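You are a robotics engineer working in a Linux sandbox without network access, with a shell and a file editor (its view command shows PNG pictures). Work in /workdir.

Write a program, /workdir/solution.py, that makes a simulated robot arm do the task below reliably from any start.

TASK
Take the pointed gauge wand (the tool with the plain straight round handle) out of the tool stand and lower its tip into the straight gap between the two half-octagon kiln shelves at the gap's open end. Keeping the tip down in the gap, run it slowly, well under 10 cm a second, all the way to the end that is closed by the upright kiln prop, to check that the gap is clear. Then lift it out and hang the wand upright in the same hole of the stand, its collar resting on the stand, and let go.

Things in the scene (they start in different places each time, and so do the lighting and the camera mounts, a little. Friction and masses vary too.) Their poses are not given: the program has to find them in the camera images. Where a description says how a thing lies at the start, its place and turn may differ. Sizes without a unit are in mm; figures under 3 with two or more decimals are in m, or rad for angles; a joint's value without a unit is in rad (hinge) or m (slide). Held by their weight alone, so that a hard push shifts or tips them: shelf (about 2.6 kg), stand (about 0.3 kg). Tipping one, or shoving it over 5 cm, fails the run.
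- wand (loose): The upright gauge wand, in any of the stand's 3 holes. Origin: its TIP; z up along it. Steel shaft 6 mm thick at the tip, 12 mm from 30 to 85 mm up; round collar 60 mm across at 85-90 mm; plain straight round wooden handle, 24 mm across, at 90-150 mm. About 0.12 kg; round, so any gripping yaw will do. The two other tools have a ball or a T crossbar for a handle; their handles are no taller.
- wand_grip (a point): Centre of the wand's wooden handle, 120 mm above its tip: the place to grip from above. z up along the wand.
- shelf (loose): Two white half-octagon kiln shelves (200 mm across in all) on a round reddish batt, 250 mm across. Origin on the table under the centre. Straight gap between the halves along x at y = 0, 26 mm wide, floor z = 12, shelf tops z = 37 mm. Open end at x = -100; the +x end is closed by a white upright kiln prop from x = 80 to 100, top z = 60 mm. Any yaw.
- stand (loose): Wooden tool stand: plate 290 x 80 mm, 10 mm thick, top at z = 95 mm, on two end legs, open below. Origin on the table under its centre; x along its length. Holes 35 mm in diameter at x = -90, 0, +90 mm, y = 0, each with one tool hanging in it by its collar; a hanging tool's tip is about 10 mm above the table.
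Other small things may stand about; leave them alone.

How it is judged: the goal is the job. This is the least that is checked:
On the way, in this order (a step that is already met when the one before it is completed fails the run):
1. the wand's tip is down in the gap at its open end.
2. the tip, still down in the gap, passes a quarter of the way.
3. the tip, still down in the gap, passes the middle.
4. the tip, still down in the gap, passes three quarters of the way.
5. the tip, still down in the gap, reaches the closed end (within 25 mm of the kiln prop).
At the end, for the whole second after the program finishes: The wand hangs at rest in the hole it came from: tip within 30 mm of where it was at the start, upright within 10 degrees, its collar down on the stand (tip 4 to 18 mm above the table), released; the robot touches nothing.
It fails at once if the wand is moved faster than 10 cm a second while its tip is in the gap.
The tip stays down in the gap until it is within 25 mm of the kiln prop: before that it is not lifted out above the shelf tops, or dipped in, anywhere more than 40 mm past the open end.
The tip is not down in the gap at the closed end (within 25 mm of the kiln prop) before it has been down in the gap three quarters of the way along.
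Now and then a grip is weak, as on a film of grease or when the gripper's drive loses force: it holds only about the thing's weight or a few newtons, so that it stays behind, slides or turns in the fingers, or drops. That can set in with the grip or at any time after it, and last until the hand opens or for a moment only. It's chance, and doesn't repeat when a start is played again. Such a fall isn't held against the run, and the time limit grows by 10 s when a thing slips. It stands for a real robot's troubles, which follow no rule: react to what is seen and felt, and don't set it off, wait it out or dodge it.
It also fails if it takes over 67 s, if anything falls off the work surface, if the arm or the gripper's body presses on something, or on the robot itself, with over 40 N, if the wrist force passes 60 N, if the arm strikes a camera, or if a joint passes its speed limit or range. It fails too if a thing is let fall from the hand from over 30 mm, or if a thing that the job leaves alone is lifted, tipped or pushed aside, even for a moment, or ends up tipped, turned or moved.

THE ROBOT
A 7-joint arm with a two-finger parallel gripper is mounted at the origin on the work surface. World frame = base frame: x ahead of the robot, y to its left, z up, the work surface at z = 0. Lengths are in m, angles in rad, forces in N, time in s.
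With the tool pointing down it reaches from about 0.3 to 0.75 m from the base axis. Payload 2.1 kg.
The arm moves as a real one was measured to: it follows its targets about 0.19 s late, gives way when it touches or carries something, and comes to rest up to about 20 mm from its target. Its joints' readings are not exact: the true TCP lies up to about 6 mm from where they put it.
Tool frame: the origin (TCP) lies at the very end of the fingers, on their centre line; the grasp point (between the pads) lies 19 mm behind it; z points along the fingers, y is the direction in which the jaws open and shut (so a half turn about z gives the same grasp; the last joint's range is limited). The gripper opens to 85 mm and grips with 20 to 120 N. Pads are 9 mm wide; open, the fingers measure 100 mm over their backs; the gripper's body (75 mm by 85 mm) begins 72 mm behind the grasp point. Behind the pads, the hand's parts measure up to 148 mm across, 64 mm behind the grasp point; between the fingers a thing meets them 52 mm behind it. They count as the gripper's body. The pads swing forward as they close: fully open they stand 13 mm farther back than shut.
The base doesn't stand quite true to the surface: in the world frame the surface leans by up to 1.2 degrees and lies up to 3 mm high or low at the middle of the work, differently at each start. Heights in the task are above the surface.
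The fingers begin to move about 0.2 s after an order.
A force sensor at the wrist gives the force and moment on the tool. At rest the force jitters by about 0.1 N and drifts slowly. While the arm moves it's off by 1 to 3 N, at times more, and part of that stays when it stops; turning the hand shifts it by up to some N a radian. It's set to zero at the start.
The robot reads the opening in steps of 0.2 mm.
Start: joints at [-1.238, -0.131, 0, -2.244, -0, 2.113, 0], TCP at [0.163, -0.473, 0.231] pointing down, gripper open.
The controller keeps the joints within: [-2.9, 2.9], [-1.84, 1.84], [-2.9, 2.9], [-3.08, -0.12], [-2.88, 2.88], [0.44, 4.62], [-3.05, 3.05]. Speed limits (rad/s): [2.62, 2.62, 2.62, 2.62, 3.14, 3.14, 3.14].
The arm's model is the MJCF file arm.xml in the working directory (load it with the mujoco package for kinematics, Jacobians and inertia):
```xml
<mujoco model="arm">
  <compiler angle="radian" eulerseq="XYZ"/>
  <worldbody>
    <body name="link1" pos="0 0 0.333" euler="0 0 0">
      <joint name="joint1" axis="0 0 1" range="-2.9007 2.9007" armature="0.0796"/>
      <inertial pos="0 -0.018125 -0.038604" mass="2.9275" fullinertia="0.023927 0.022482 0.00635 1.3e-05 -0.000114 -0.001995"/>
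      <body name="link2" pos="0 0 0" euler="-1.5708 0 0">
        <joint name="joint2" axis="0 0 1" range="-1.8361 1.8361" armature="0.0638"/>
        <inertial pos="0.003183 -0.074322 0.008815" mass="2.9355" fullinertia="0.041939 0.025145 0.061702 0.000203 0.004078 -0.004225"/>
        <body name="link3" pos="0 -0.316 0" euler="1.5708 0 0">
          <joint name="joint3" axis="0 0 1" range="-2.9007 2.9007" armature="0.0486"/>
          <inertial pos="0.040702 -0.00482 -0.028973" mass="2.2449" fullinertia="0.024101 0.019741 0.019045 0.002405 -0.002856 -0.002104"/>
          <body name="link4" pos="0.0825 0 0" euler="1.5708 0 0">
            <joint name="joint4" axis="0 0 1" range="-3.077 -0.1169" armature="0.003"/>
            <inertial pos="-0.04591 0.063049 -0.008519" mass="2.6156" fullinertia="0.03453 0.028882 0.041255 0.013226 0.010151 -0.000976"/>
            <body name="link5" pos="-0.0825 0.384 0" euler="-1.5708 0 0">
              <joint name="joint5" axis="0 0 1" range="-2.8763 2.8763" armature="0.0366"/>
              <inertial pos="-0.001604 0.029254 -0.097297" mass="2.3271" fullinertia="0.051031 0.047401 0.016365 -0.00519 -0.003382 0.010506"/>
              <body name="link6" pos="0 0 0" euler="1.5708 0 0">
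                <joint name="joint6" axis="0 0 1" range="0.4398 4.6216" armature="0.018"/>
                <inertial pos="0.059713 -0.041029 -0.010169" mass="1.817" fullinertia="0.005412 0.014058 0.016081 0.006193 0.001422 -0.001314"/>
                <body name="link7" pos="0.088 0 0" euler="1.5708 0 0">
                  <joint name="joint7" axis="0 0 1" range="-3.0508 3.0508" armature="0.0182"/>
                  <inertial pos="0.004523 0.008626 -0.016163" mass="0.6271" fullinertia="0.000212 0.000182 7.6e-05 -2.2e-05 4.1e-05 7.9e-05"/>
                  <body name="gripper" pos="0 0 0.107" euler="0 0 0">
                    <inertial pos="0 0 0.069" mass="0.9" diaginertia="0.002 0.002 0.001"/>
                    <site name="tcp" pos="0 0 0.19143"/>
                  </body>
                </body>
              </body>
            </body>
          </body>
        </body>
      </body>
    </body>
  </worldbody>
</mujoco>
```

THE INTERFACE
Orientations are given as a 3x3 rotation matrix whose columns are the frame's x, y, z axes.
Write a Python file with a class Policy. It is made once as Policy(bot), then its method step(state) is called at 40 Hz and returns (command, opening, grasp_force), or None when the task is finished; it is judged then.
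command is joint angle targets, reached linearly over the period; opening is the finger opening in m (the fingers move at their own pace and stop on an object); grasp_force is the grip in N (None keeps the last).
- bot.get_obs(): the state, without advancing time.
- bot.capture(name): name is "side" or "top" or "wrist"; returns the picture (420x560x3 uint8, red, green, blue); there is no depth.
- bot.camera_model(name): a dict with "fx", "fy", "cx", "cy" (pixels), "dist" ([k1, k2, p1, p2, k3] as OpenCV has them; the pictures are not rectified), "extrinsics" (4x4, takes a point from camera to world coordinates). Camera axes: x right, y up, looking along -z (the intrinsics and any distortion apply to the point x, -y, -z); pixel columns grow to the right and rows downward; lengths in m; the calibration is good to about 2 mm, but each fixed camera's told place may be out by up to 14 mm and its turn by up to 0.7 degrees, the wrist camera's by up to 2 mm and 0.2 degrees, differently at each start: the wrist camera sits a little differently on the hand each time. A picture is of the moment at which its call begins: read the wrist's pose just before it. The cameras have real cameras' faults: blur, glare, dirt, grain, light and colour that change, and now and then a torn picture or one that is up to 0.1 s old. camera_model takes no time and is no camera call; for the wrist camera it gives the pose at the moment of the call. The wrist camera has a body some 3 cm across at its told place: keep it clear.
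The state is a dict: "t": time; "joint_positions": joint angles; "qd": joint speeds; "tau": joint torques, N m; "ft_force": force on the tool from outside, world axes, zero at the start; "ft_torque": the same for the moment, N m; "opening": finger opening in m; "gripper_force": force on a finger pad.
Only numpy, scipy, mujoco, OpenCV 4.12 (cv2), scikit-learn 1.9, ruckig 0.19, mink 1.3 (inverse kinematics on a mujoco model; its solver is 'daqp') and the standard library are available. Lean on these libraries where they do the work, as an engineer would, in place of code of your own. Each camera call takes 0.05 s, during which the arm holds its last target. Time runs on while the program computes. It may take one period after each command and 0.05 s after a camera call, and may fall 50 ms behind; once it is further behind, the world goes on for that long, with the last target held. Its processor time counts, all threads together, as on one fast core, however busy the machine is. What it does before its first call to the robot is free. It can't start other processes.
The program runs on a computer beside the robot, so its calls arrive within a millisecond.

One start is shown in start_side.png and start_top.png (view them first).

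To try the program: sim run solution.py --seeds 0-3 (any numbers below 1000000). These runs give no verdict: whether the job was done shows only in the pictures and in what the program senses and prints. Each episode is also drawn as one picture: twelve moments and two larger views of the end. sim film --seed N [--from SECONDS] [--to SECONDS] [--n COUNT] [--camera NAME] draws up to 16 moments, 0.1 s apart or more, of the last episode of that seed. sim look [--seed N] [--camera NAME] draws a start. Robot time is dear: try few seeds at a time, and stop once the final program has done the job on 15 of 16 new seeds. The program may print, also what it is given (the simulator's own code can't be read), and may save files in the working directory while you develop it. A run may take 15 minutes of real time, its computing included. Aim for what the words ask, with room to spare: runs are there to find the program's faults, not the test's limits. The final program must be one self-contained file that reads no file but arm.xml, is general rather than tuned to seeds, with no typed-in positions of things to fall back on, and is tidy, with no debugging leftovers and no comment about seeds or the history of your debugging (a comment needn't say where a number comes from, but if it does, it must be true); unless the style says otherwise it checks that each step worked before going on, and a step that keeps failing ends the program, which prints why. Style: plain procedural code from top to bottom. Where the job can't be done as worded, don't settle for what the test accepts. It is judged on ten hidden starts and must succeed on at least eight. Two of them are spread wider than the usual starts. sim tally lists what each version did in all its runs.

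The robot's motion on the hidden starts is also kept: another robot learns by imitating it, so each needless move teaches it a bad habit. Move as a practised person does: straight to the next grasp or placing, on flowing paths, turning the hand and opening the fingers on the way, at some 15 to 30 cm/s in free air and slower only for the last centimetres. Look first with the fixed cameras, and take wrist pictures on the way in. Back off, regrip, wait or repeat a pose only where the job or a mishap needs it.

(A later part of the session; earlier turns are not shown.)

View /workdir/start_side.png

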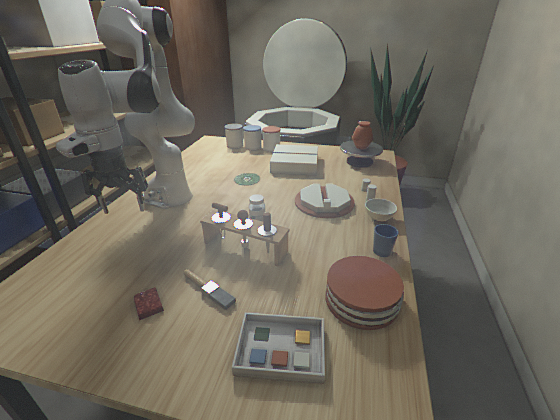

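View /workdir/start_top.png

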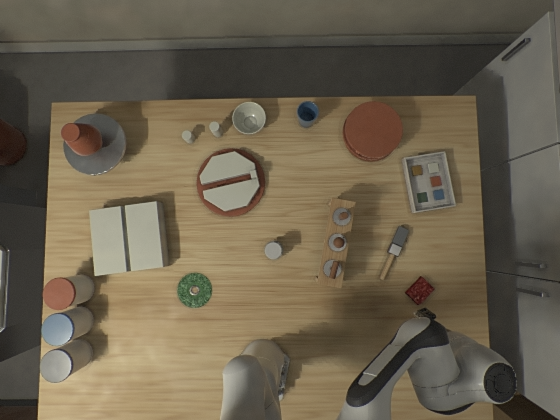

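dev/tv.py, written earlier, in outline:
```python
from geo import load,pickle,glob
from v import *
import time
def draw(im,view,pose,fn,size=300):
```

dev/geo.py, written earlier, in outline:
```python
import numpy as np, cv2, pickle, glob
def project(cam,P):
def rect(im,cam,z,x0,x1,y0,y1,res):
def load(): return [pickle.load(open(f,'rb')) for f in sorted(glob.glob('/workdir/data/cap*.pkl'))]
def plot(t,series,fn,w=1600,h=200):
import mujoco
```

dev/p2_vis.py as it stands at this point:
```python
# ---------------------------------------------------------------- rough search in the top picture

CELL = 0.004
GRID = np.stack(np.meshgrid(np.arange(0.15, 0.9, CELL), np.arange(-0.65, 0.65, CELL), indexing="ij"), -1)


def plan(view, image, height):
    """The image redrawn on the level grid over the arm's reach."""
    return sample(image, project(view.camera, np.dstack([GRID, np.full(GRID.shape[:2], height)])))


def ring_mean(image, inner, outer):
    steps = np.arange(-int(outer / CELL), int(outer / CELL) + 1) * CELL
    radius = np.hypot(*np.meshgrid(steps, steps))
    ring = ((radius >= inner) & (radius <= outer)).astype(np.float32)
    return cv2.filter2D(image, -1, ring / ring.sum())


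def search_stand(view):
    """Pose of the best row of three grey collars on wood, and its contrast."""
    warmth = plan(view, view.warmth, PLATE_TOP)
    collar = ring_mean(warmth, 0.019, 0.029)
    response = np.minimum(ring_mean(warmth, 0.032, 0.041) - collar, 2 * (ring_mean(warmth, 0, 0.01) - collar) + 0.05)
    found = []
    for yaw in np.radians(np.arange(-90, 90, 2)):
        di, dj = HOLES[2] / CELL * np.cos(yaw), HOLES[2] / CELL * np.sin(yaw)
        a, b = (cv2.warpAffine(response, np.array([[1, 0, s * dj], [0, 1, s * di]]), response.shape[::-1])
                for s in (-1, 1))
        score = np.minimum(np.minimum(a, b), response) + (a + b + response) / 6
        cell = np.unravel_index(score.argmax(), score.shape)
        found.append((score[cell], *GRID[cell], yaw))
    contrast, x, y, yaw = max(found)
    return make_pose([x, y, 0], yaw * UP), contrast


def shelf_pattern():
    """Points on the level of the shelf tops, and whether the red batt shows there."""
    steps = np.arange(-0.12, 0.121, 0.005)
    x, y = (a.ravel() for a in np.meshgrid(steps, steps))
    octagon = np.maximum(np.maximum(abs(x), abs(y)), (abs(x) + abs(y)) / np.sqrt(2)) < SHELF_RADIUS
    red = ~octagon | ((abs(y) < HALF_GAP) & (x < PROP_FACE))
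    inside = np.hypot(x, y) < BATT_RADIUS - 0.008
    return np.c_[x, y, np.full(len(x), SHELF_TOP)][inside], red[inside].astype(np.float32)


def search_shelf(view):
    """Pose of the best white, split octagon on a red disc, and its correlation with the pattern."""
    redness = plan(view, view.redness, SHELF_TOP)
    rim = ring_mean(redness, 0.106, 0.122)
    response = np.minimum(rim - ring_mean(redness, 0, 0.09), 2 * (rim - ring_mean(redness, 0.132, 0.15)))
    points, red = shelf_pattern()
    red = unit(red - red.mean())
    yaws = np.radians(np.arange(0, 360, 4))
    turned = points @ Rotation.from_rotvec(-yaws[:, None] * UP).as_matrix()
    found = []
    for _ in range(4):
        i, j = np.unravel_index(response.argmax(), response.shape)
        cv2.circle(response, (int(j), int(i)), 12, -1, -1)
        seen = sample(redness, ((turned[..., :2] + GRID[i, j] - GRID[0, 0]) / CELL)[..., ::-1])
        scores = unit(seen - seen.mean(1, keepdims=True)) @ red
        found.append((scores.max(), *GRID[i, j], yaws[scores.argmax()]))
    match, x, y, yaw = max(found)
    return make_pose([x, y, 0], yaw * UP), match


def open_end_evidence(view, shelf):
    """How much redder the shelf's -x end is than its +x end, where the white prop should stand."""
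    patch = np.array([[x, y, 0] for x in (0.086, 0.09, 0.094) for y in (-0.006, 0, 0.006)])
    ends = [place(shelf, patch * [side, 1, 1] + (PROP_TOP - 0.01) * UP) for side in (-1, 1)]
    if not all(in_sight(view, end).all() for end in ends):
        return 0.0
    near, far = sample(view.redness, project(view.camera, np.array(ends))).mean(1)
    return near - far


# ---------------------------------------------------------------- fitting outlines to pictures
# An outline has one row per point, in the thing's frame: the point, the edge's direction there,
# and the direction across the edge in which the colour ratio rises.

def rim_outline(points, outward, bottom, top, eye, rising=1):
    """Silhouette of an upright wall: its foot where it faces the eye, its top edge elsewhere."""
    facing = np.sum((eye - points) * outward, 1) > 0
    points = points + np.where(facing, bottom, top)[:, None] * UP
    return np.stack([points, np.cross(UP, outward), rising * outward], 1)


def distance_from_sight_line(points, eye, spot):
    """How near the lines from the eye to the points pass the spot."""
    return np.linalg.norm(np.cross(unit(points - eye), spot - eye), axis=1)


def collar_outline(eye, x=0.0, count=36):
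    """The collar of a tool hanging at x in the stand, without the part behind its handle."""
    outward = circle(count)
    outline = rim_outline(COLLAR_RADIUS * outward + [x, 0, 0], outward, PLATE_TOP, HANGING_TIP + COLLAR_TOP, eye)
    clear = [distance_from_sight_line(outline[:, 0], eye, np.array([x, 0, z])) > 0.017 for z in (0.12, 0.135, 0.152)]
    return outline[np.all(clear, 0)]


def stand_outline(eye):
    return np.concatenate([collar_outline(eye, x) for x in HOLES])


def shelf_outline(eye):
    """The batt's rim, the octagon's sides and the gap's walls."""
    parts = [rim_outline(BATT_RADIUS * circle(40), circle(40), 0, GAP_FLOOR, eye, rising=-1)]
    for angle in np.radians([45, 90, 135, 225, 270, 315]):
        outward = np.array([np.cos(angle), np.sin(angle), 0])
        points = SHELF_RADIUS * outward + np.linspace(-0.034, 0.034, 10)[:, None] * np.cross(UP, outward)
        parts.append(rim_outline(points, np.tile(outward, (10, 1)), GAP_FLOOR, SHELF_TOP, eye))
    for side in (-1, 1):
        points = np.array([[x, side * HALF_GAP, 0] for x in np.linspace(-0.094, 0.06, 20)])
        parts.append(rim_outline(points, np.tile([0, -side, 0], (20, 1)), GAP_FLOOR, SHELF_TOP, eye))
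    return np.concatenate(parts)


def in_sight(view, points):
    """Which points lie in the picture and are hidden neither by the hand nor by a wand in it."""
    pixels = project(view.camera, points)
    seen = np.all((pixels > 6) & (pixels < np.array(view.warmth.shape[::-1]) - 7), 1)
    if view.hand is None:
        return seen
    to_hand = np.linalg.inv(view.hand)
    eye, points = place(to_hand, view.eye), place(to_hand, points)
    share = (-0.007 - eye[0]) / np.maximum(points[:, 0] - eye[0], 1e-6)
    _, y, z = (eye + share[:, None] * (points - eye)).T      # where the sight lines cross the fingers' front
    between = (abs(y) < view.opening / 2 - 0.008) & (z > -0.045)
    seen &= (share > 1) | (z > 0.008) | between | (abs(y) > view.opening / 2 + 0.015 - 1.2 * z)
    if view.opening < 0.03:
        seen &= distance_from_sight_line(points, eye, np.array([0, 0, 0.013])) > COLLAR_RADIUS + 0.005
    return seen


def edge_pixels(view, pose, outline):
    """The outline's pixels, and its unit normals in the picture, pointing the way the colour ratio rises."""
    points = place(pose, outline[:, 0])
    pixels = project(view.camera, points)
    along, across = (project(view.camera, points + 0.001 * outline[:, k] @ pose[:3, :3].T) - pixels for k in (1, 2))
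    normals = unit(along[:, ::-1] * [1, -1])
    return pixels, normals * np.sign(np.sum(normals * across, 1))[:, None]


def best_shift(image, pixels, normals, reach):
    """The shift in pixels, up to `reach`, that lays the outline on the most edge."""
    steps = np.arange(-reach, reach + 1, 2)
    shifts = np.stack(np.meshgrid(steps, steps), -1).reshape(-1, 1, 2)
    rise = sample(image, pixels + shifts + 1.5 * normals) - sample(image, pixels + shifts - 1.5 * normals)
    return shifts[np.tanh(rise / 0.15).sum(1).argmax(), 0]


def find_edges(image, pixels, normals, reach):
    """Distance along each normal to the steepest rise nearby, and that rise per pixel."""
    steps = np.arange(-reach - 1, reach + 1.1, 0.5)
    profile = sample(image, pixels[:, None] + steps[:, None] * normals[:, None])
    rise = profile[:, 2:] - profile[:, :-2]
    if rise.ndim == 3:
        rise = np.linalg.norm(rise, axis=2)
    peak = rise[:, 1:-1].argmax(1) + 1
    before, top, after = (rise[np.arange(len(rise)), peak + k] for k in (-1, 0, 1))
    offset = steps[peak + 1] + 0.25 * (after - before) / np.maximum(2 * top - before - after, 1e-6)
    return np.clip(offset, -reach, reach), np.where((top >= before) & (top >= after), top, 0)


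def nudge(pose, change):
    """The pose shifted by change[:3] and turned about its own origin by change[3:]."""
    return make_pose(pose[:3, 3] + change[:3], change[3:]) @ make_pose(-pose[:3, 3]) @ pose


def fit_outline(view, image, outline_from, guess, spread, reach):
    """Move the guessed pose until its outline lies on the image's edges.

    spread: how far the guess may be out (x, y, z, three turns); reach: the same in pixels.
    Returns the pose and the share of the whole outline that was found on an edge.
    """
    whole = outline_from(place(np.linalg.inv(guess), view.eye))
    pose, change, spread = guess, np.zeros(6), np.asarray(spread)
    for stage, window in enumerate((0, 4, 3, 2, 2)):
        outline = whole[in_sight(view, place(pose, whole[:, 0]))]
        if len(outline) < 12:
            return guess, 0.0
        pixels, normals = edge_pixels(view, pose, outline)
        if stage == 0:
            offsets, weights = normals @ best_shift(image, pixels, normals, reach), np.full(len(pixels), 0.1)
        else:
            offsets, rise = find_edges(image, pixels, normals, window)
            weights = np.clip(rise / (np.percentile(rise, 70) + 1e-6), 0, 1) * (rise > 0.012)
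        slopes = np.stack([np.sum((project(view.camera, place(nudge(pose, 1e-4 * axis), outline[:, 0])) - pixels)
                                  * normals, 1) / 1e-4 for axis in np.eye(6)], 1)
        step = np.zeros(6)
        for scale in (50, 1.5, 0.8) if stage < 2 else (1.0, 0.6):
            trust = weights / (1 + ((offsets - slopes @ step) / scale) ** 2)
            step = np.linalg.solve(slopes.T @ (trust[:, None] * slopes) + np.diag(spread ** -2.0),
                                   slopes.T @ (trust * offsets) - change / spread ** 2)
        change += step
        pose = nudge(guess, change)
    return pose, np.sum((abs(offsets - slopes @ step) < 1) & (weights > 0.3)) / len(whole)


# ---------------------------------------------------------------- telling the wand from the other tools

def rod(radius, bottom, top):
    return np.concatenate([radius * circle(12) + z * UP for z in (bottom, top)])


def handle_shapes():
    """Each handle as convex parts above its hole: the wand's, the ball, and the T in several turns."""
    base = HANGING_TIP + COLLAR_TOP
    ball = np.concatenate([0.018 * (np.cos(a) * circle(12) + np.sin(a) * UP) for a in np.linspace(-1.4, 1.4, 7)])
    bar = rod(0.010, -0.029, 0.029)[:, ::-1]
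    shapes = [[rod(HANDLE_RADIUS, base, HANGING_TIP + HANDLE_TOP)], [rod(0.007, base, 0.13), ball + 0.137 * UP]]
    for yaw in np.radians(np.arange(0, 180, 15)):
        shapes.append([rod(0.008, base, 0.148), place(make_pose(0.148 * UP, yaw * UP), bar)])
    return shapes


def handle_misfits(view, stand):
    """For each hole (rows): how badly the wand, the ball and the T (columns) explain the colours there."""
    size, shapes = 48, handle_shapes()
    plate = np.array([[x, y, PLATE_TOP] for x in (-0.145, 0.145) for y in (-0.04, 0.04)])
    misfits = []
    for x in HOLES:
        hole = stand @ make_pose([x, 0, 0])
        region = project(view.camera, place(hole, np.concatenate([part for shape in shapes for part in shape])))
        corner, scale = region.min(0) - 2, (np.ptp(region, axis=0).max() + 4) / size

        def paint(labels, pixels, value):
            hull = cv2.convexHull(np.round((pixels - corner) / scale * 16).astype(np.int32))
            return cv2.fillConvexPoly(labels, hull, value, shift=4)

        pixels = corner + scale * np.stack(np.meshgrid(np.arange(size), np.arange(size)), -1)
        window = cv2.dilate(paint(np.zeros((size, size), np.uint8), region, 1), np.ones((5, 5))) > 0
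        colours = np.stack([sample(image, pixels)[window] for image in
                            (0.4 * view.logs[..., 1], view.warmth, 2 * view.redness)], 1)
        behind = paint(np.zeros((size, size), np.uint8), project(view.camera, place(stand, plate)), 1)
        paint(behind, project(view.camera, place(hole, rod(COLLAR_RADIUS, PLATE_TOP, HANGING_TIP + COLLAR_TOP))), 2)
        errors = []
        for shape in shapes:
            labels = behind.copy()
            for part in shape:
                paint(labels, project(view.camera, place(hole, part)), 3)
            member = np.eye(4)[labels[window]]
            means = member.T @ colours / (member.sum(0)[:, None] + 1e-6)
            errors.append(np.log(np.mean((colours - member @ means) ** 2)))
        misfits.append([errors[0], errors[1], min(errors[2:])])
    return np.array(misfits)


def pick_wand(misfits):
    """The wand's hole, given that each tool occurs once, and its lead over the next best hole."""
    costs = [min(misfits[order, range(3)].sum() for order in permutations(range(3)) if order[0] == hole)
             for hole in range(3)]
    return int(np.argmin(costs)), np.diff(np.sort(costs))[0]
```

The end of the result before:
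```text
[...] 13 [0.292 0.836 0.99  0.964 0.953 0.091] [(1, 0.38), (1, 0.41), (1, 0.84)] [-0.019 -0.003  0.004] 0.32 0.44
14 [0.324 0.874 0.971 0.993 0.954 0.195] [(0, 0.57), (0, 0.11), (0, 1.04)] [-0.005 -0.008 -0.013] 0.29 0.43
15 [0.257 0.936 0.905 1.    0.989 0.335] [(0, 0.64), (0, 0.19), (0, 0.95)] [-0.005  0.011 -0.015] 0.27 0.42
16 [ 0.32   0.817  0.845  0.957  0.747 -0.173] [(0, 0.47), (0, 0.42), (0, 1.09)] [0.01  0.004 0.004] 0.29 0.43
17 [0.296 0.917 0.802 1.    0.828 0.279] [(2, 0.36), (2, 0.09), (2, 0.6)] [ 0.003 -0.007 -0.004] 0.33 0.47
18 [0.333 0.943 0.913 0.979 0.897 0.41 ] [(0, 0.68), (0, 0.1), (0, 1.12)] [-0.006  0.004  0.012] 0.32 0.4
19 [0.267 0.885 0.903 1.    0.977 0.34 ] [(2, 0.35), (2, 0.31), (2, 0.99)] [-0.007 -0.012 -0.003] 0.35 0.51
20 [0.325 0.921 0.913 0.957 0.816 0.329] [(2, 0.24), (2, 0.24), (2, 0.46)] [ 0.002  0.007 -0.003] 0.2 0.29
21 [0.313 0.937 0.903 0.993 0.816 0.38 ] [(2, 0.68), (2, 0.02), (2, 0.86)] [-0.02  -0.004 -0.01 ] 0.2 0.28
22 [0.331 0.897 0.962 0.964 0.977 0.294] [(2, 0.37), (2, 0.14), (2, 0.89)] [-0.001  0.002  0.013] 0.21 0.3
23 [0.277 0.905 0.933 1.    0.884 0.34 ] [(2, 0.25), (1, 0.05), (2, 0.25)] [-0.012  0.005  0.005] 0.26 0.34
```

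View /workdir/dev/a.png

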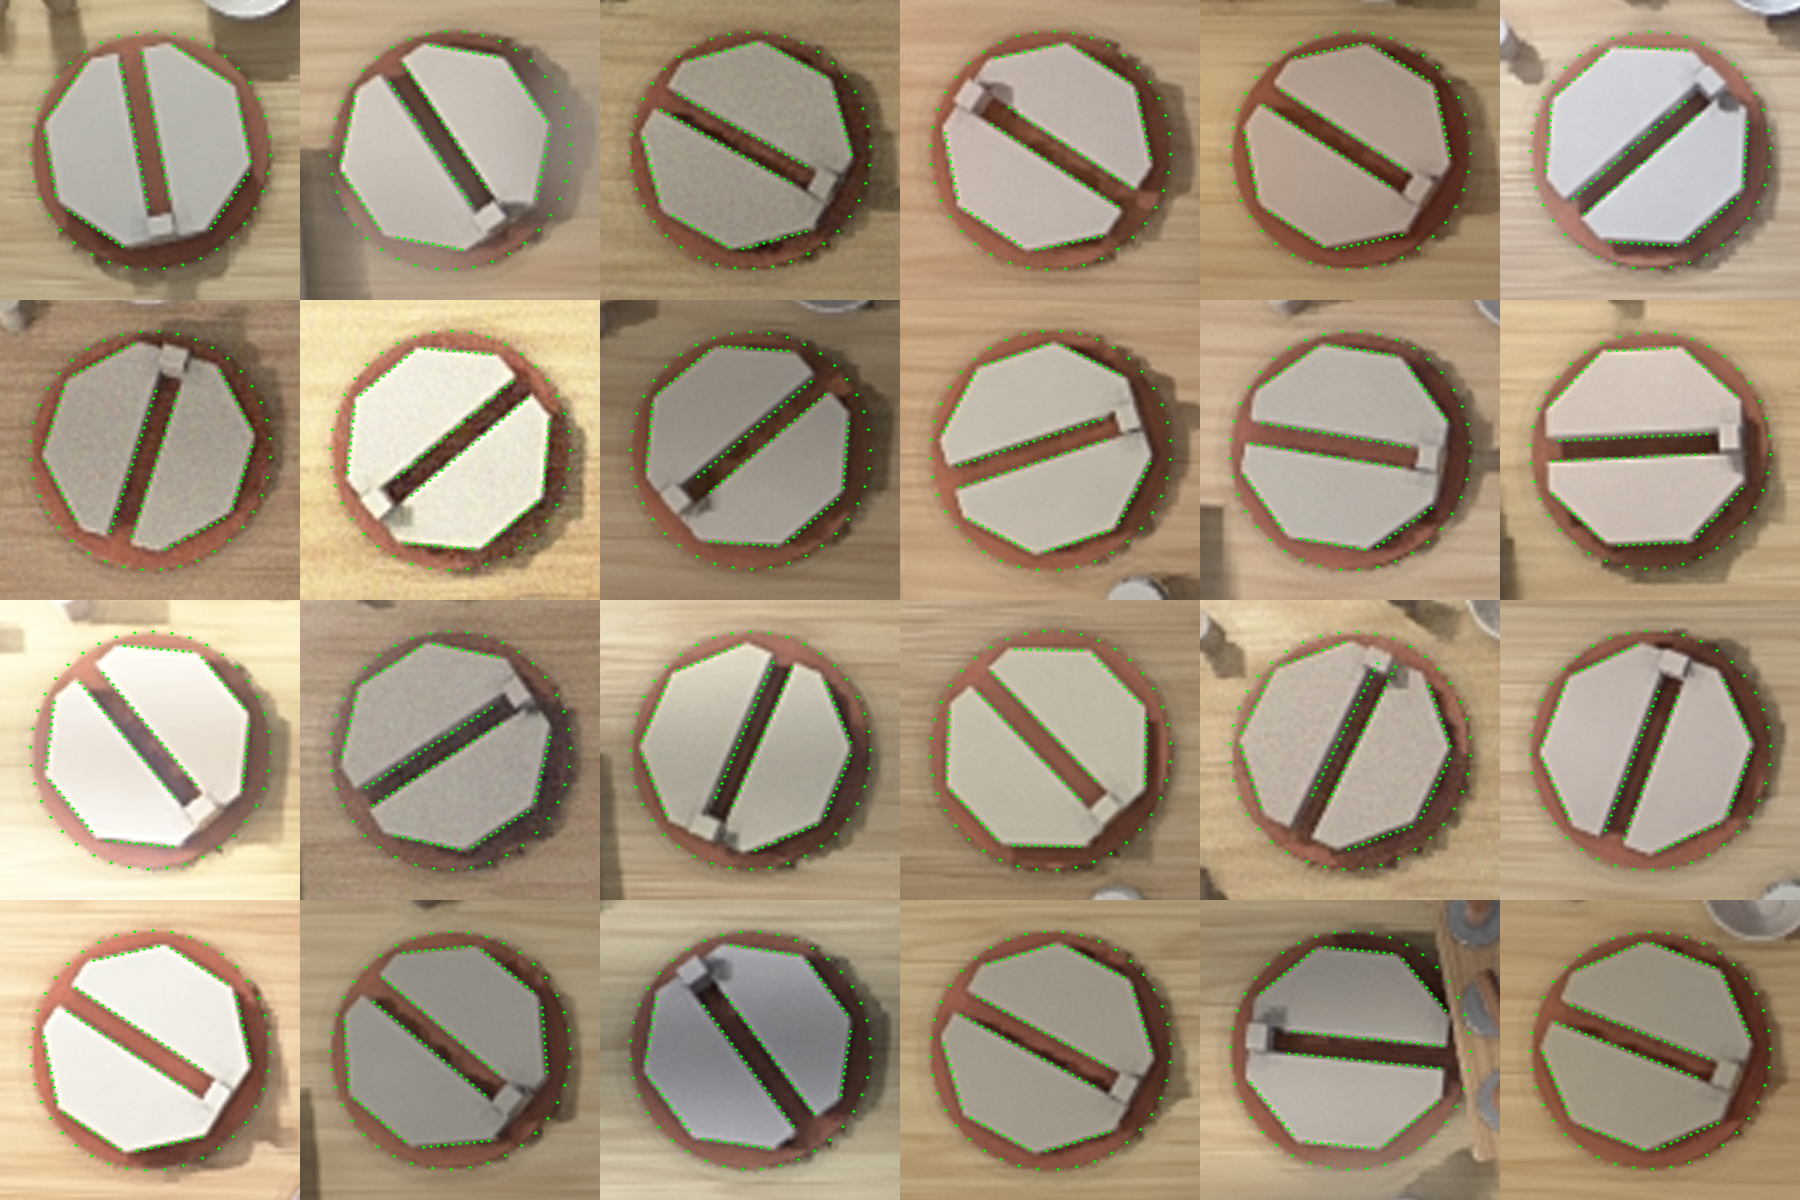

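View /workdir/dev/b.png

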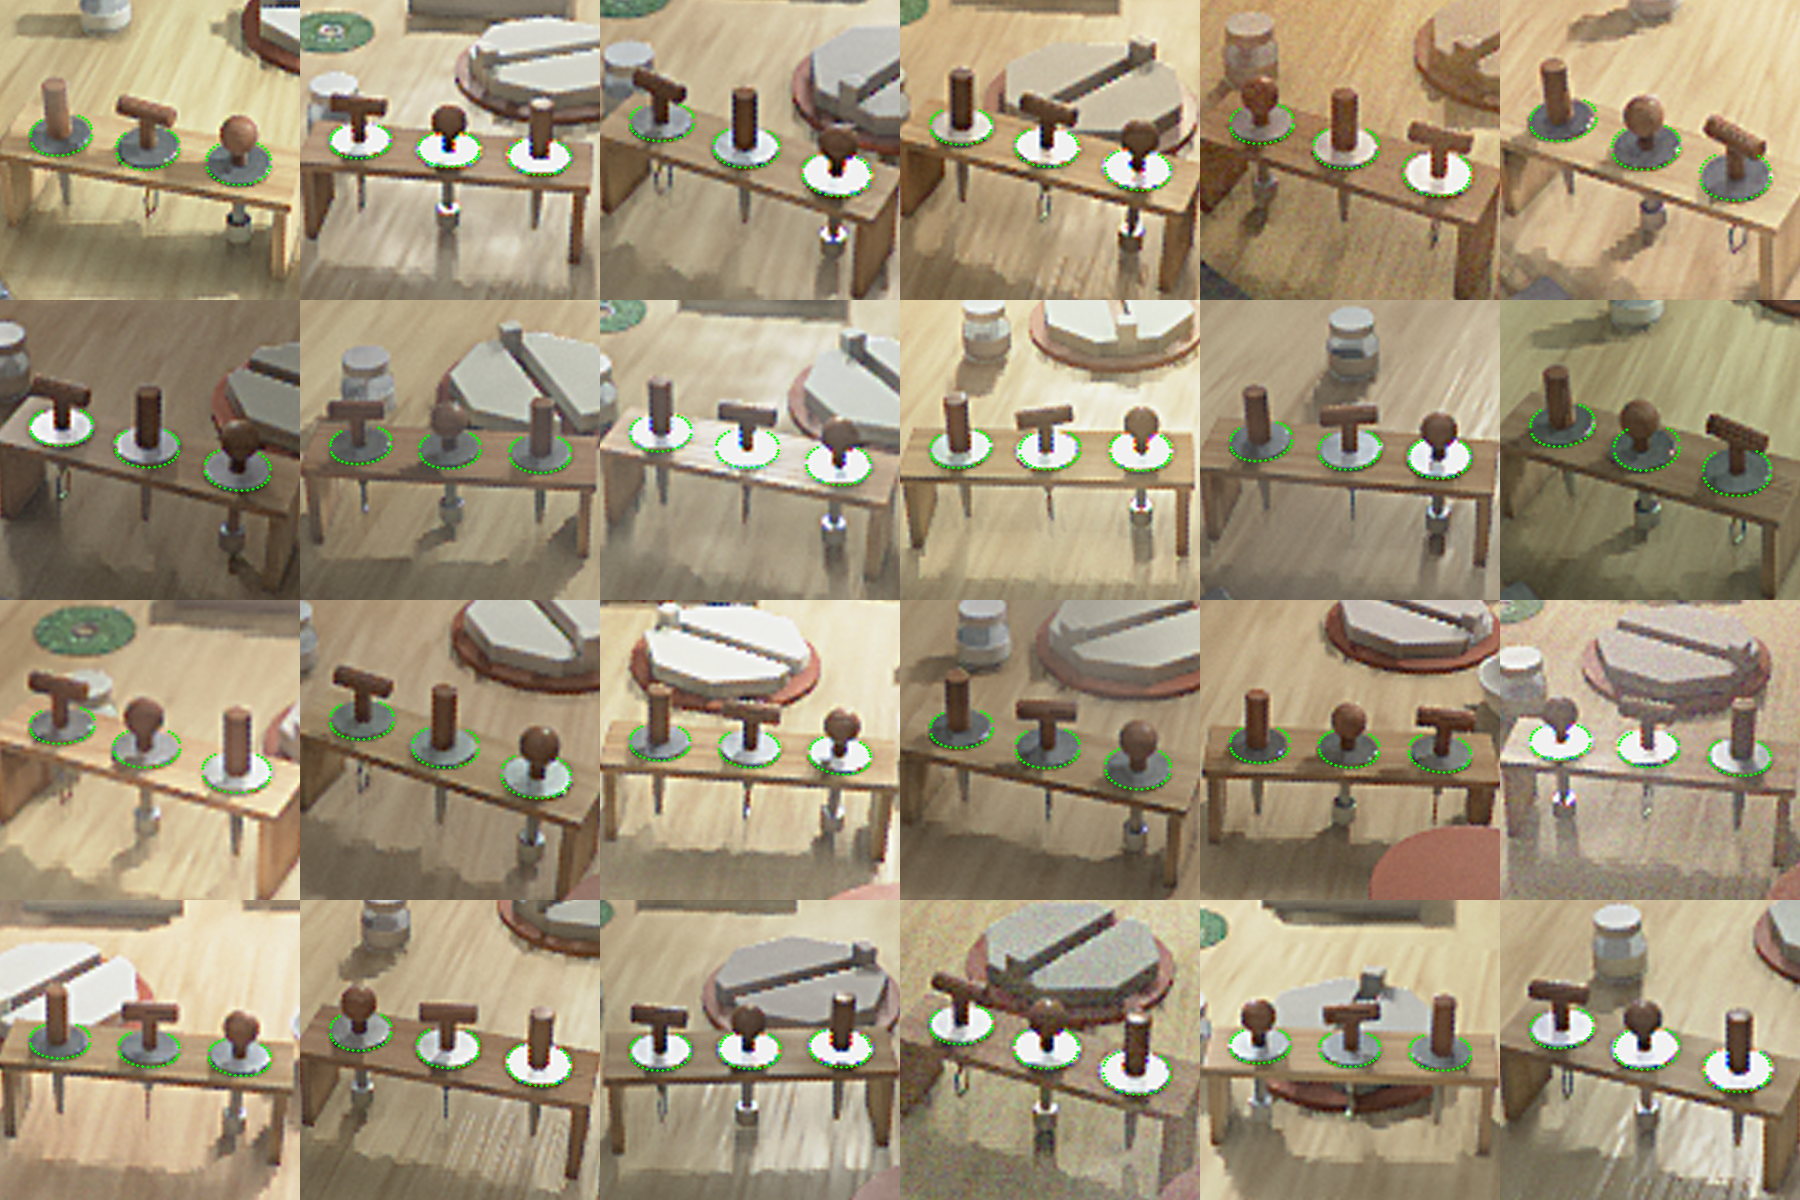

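```bash
cd /workdir; python - <<'E'
s=open('dev/p2_vis.py').read()
s=s.replace('''"""How much redder the shelf's -x end is than its +x end, where the white prop should stand."""''','''"""How much redder and darker the shelf's -x end is than its +x end, where the white prop should stand."""''')
s=s.replace("(PROP_TOP - 0.01) * UP","(SHELF_TOP + 0.005) * UP")
s=s.replace('''    near, far = sample(view.redness, project(view.camera, np.array(ends))).mean(1)
    return near - far''','''    pixels = project(view.camera, np.array(ends))
    near, far = (sample(view.redness, pixels) - 0.3 * sample(view.logs, pixels)[..., 1]).mean(1)
    return near - far''')
open('dev/p2_vis.py','w').write(s)
E
cat dev/p1_head.py dev/p2_vis.py > dev/v.py; cat > dev/tw.py <<'E'
from tv import *
from geo import fk
ev=[]
for d in load():
    top=make_view(d['top'][0],d['top_m']);sh,m=search_shelf(top);sh,q2=fit_outline(top,top.redness,shelf_outline,sh,[.02,.02,1e-4,1e-4,1e-4,.1],2);ev.append(open_end_evidence(top,sh))
print(np.array(ev))
A=[]
for f,cap in (('ex000',1),('ex001',2)):
    log,pics,info=pickle.load(open(f'data/{f}.pkl','rb'));d=load()[cap]
    top=make_view(d['top'][0],d['top_m']);st,c=search_stand(top);sh,m=search_shelf(top)
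    S=[.02,.02,.01,.012,.012,.05]
    for s,cam,im in pics:
        t=time.process_time()
        v=make_view(im,cam,fk(s['joint_positions']),s['opening']);sp=np.linalg.norm(fk(s['joint_positions']+1e-3*s['qd'])[:3,3]-v.hand[:3,3])*1e3
        a,qa=fit_outline(v,v.warmth,stand_outline,st,S,20);t=time.process_time()-t;b,qb=fit_outline(v,v.redness,shelf_outline,sh,S,20)
        g=lambda p:np.r_[p[:3,3]*1e3,np.degrees([p[0,2],p[1,2],yaw_of(p)])].round(1)
        if max(qa,qb)>.3: print(round(s['t'],2),round(sp,2),round(t,3),round(qa,2),g(a),pick_wand(handle_misfits(v,a)) if qa>.7 else '',round(qb,2),g(b),round(open_end_evidence(v,b),2))
        if qa>.5 and round(s['t']*40)%3==0: A.append(draw(im,v,a,stand_outline,450))
        if qb>.5 and round(s['t']*40)%3==0: A.append(draw(im,v,b,shelf_outline,450))
grid(A[:16],4,'dev/a.png')
E
OMP_NUM_THREADS=1 python dev/tw.py
```

View /workdir/dev/a.png

```text
[ 0.445  0.506  0.516  0.534  0.495  0.418  0.578  0.72   0.554  0.526  0.491  0.46   0.394  0.274  0.419  0.495 -0.452  0.584  0.595  0.464  0.613  0.54   0.613  0.496]
1.1 0.29 0.042 0.36 [ 521.8 -169.2    2.8   -0.2   -0.1    3.3]  0.0 [ 574.  198.    0.    0.    0. -148.] 0.0
1.45 0.37 0.048 0.52 [ 521.2 -167.2    6.7   -0.2    0.     5.8]  0.0 [ 574.  198.    0.    0.    0. -148.] 0.0
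1.8 0.33 0.049 0.52 [ 521.9 -167.4   10.6   -0.2    0.     5.7]  0.0 [ 574.  198.    0.    0.    0. -148.] 0.0
2.15 0.23 0.046 0.63 [ 522.5 -167.5    7.4    0.    -0.     5.8]  0.19 [ 574.4  195.2   -9.5    0.1   -0.1 -145.9] 0.0
2.5 0.08 0.036 0.77 [ 525.5 -165.8    8.7    0.2   -0.     5.7] (2, np.float64(0.7540669876398169)) 0.19 [ 574.5  193.4   -5.8    0.    -0.1 -145.8] 0.0
2.85 0.0 0.051 0.72 [ 523.5 -167.9    9.5    0.2   -0.     5.7] (2, np.float64(0.9711735744623411)) 0.22 [ 570.7  189.9   -2.9   -0.    -0.1 -145.5] 0.0
3.2 0.0 0.044 0.73 [ 523.5 -167.9    9.6    0.2   -0.     5.7] (2, np.float64(0.9707988788777122)) 0.21 [ 570.9  190.5   -4.2    0.    -0.1 -145.9] 0.0
3.55 0.0 0.057 0.71 [ 523.5 -167.9    9.5    0.2   -0.     5.7] (2, np.float64(0.9767276194857288)) 0.21 [ 570.9  190.2   -3.4    0.1   -0.1 -145.8] 0.0
3.9 0.01 0.054 0.71 [ 523.5 -167.8    9.7    0.2   -0.     5.7] (2, np.float64(0.9559053822196297)) 0.21 [ 571.1  190.3   -3.9   -0.    -0.1 -145.9] 0.0
4.25 0.14 0.041 0.71 [ 523.5 -167.8    4.6    0.2   -0.     5.8] (2, np.float64(1.0844180138497705)) 0.19 [ 570.3  190.2   -8.1    0.    -0.1 -145.9] 0.0
4.6 0.04 0.039 0.46 [ 524.1 -167.8    8.5    0.3    0.1    6. ]  0.2 [ 571.2  194.    -7.3    0.1   -0.1 -145.6] 0.0
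4.95 0.0 0.043 0.51 [ 524.  -167.2    7.9    0.3    0.1    5.9]  0.19 [ 570.9  193.4   -5.8    0.    -0.  -145.2] 0.0
5.3 0.0 0.039 0.53 [ 524.1 -167.3    7.7    0.3    0.1    5.8]  0.2 [ 570.7  193.2   -5.6    0.1   -0.  -145.5] 0.0
5.75 0.01 0.038 0.52 [ 523.9 -167.5    8.1    0.3    0.1    6. ]  0.2 [ 570.9  193.9   -7.4    0.1   -0.1 -145.4] 0.0
6.1 0.22 0.032 0.67 [ 523.2 -167.2    7.2    0.3   -0.     5.8]  0.0 [ 574.  198.    0.    0.    0. -148.] 0.0
6.45 0.45 0.045 0.58 [ 503.9 -188.3    8.3   -0.2   -0.1    6. ]  0.0 [ 574.  198.    0.    0.    0. -148.] 0.0
6.8 0.51 0.039 0.4 [ 516.4 -174.5    9.7   -0.1   -0.1    3.6]  0.0 [ 574.  198.    0.    0.    0. -148.] 0.0
1.02 0.28 0.034 0.46 [ 524.9 -199.7    0.9   -0.6    0.   -13.1]  0.0 [ 646.   94.    0.    0.    0. -120.] 0.0
1.38 0.35 0.036 0.53 [ 524.  -201.5    4.6   -0.4    0.1  -12.6]  0.0 [ 646.   94.    0.    0.    0. -120.] 0.0
1.73 0.33 0.036 0.68 [ 525.  -201.1    4.    -0.1    0.1  -12.8]  0.0 [ 646.   94.    0.    0.    0. -120.] 0.0
2.08 0.22 0.034 0.72 [ 539.3 -192.4    3.8   -0.2    0.   -14. ] (1, np.float64(0.9737681993291503)) 0.16 [ 661.9   89.6    0.6    0.2   -0.1 -120.6] 0.0
2.42 0.09 0.034 0.73 [ 524.9 -201.2    3.4   -0.2   -0.   -12.5] (1, np.float64(1.0382492541298944)) 0.26 [ 638.5   81.4    4.2   -0.1    0.  -119.6] 0.0
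2.77 0.01 0.046 0.73 [ 525.  -201.3    3.5   -0.2   -0.   -12.5] (1, np.float64(0.9027042142007851)) 0.3 [ 637.3   80.9    2.9   -0.1    0.  -119.8] 0.0
3.12 0.0 0.043 0.74 [ 524.8 -201.3    3.5   -0.2   -0.   -12.6] (1, np.float64(0.8376187382120825)) 0.34 [ 637.3   80.8    2.6   -0.2    0.1 -119.7] 0.0
3.48 0.0 0.04 0.74 [ 524.9 -201.1    3.8   -0.2   -0.   -12.6] (1, np.float64(0.8451882215431681)) 0.29 [ 637.4   80.6    2.5   -0.2    0.1 -119.7] 0.0
3.83 0.01 0.051 0.73 [ 525.  -201.1    3.9   -0.2   -0.   -12.6] (1, np.float64(0.8458920442745317)) 0.29 [ 637.6   81.2    3.2   -0.2    0.1 -119.7] 0.0
4.17 0.15 0.036 0.7 [ 524.9 -200.8    2.9   -0.2   -0.   -12.4]  0.29 [ 637.1   80.6    5.4   -0.1    0.  -119.5] 0.0
4.53 0.04 0.033 0.61 [ 525.6 -200.2    5.2   -0.4    0.   -12.6]  0.22 [ 637.5   82.1    2.7   -0.1   -0.  -119.2] 0.0
4.88 0.0 0.034 0.59 [ 525.4 -200.4    3.6   -0.5    0.   -12.5]  0.24 [ 637.4   82.1    2.2   -0.1   -0.  -119.2] 0.0
5.22 0.0 0.033 0.59 [ 525.5 -200.4    3.6   -0.5    0.   -12.5]  0.21 [ 637.1   81.8    1.8   -0.1   -0.  -119. ] 0.0
5.67 0.0 0.045 0.6 [ 525.6 -200.4    3.7   -0.5    0.1  -12.5]  0.21 [ 637.1   81.8    1.9   -0.1   -0.  -119.1] 0.0
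6.03 0.07 0.042 0.61 [ 525.8 -200.3    3.5   -0.6    0.   -12.5]  0.22 [ 637.5   82.     3.5   -0.1    0.  -118.5] 0.0
6.38 0.16 0.025 0.43 [ 524.2 -201.3   -0.2   -0.1   -0.   -12.8]  0.32 [ 637.6   82.6    3.1   -0.5    0.1 -119.7] 0.0
6.72 0.21 0.015 0.0 [ 538. -194.    0.    0.    0.  -12.]  0.49 [ 639.    82.3    8.    -0.9    0.2 -118.5] 0.0
7.08 0.16 0.012 0.0 [ 538. -194.    0.    0.    0.  -12.]  0.56 [ 639.5   83.2    8.6   -0.7    0.4 -117.9] 0.36
7.42 0.08 0.014 0.0 [ 538. -194.    0.    0.    0.  -12.]  0.62 [ 639.9   83.7    8.6   -0.9    0.3 -117.9] 0.4
7.78 0.01 0.017 0.0 [ 538. -194.    0.    0.    0.  -12.]  0.62 [ 640.    83.9    8.3   -0.9    0.3 -118. ] 0.43
8.12 0.0 0.012 0.0 [ 538. -194.    0.    0.    0.  -12.]  0.63 [ 639.9   83.7    8.3   -0.8    0.4 -118. ] 0.43
8.47 0.0 0.012 0.0 [ 538. -194.    0.    0.    0.  -12.]  0.61 [ 640.    83.7    8.3   -0.8    0.4 -117.9] 0.43
8.82 0.0 0.013 0.0 [ 538. -194.    0.    0.    0.  -12.]  0.6 [ 640.    83.6    8.4   -0.9    0.4 -118.1] 0.43
18.18 0.0 0.017 0.0 [ 538. -194.    0.    0.    0.  -12.]  0.52 [ 639.4   87.3    9.4    0.6   -0.1 -119. ] 0.0
18.52 0.03 0.02 0.0 [ 538. -194.    0.    0.    0.  -12.]  0.51 [ 639.2   87.2    9.6    0.6   -0.1 -118.8] 0.0
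18.88 0.05 0.021 0.0 [ 538. -194.    0.    0.    0.  -12.]  0.5 [ 639.3   87.5    9.1    0.5   -0.  -118.9] 0.0
19.23 0.05 0.01 0.0 [ 538. -194.    0.    0.    0.  -12.]  0.46 [ 639.2   87.6    9.     0.6   -0.  -118.8] 0.0
19.57 0.01 0.014 0.0 [ 538. -194.    0.    0.    0.  -12.]  0.46 [ 639.3   87.8    8.2    0.5   -0.  -118.9] 0.0
19.93 0.0 0.009 0.0 [ 538. -194.    0.    0.    0.  -12.]  0.48 [ 639.3   87.8    8.     0.5   -0.  -118.9] 0.0
20.27 0.0 0.01 0.0 [ 538. -194.    0.    0.    0.  -12.]  0.45 [ 639.3   87.8    8.1    0.5   -0.  -118.8] 0.0
20.62 0.0 0.011 0.0 [ 538. -194.    0.    0.    0.  -12.]  0.45 [ 639.3   87.8    8.3    0.6   -0.  -118.8] 0.0
```

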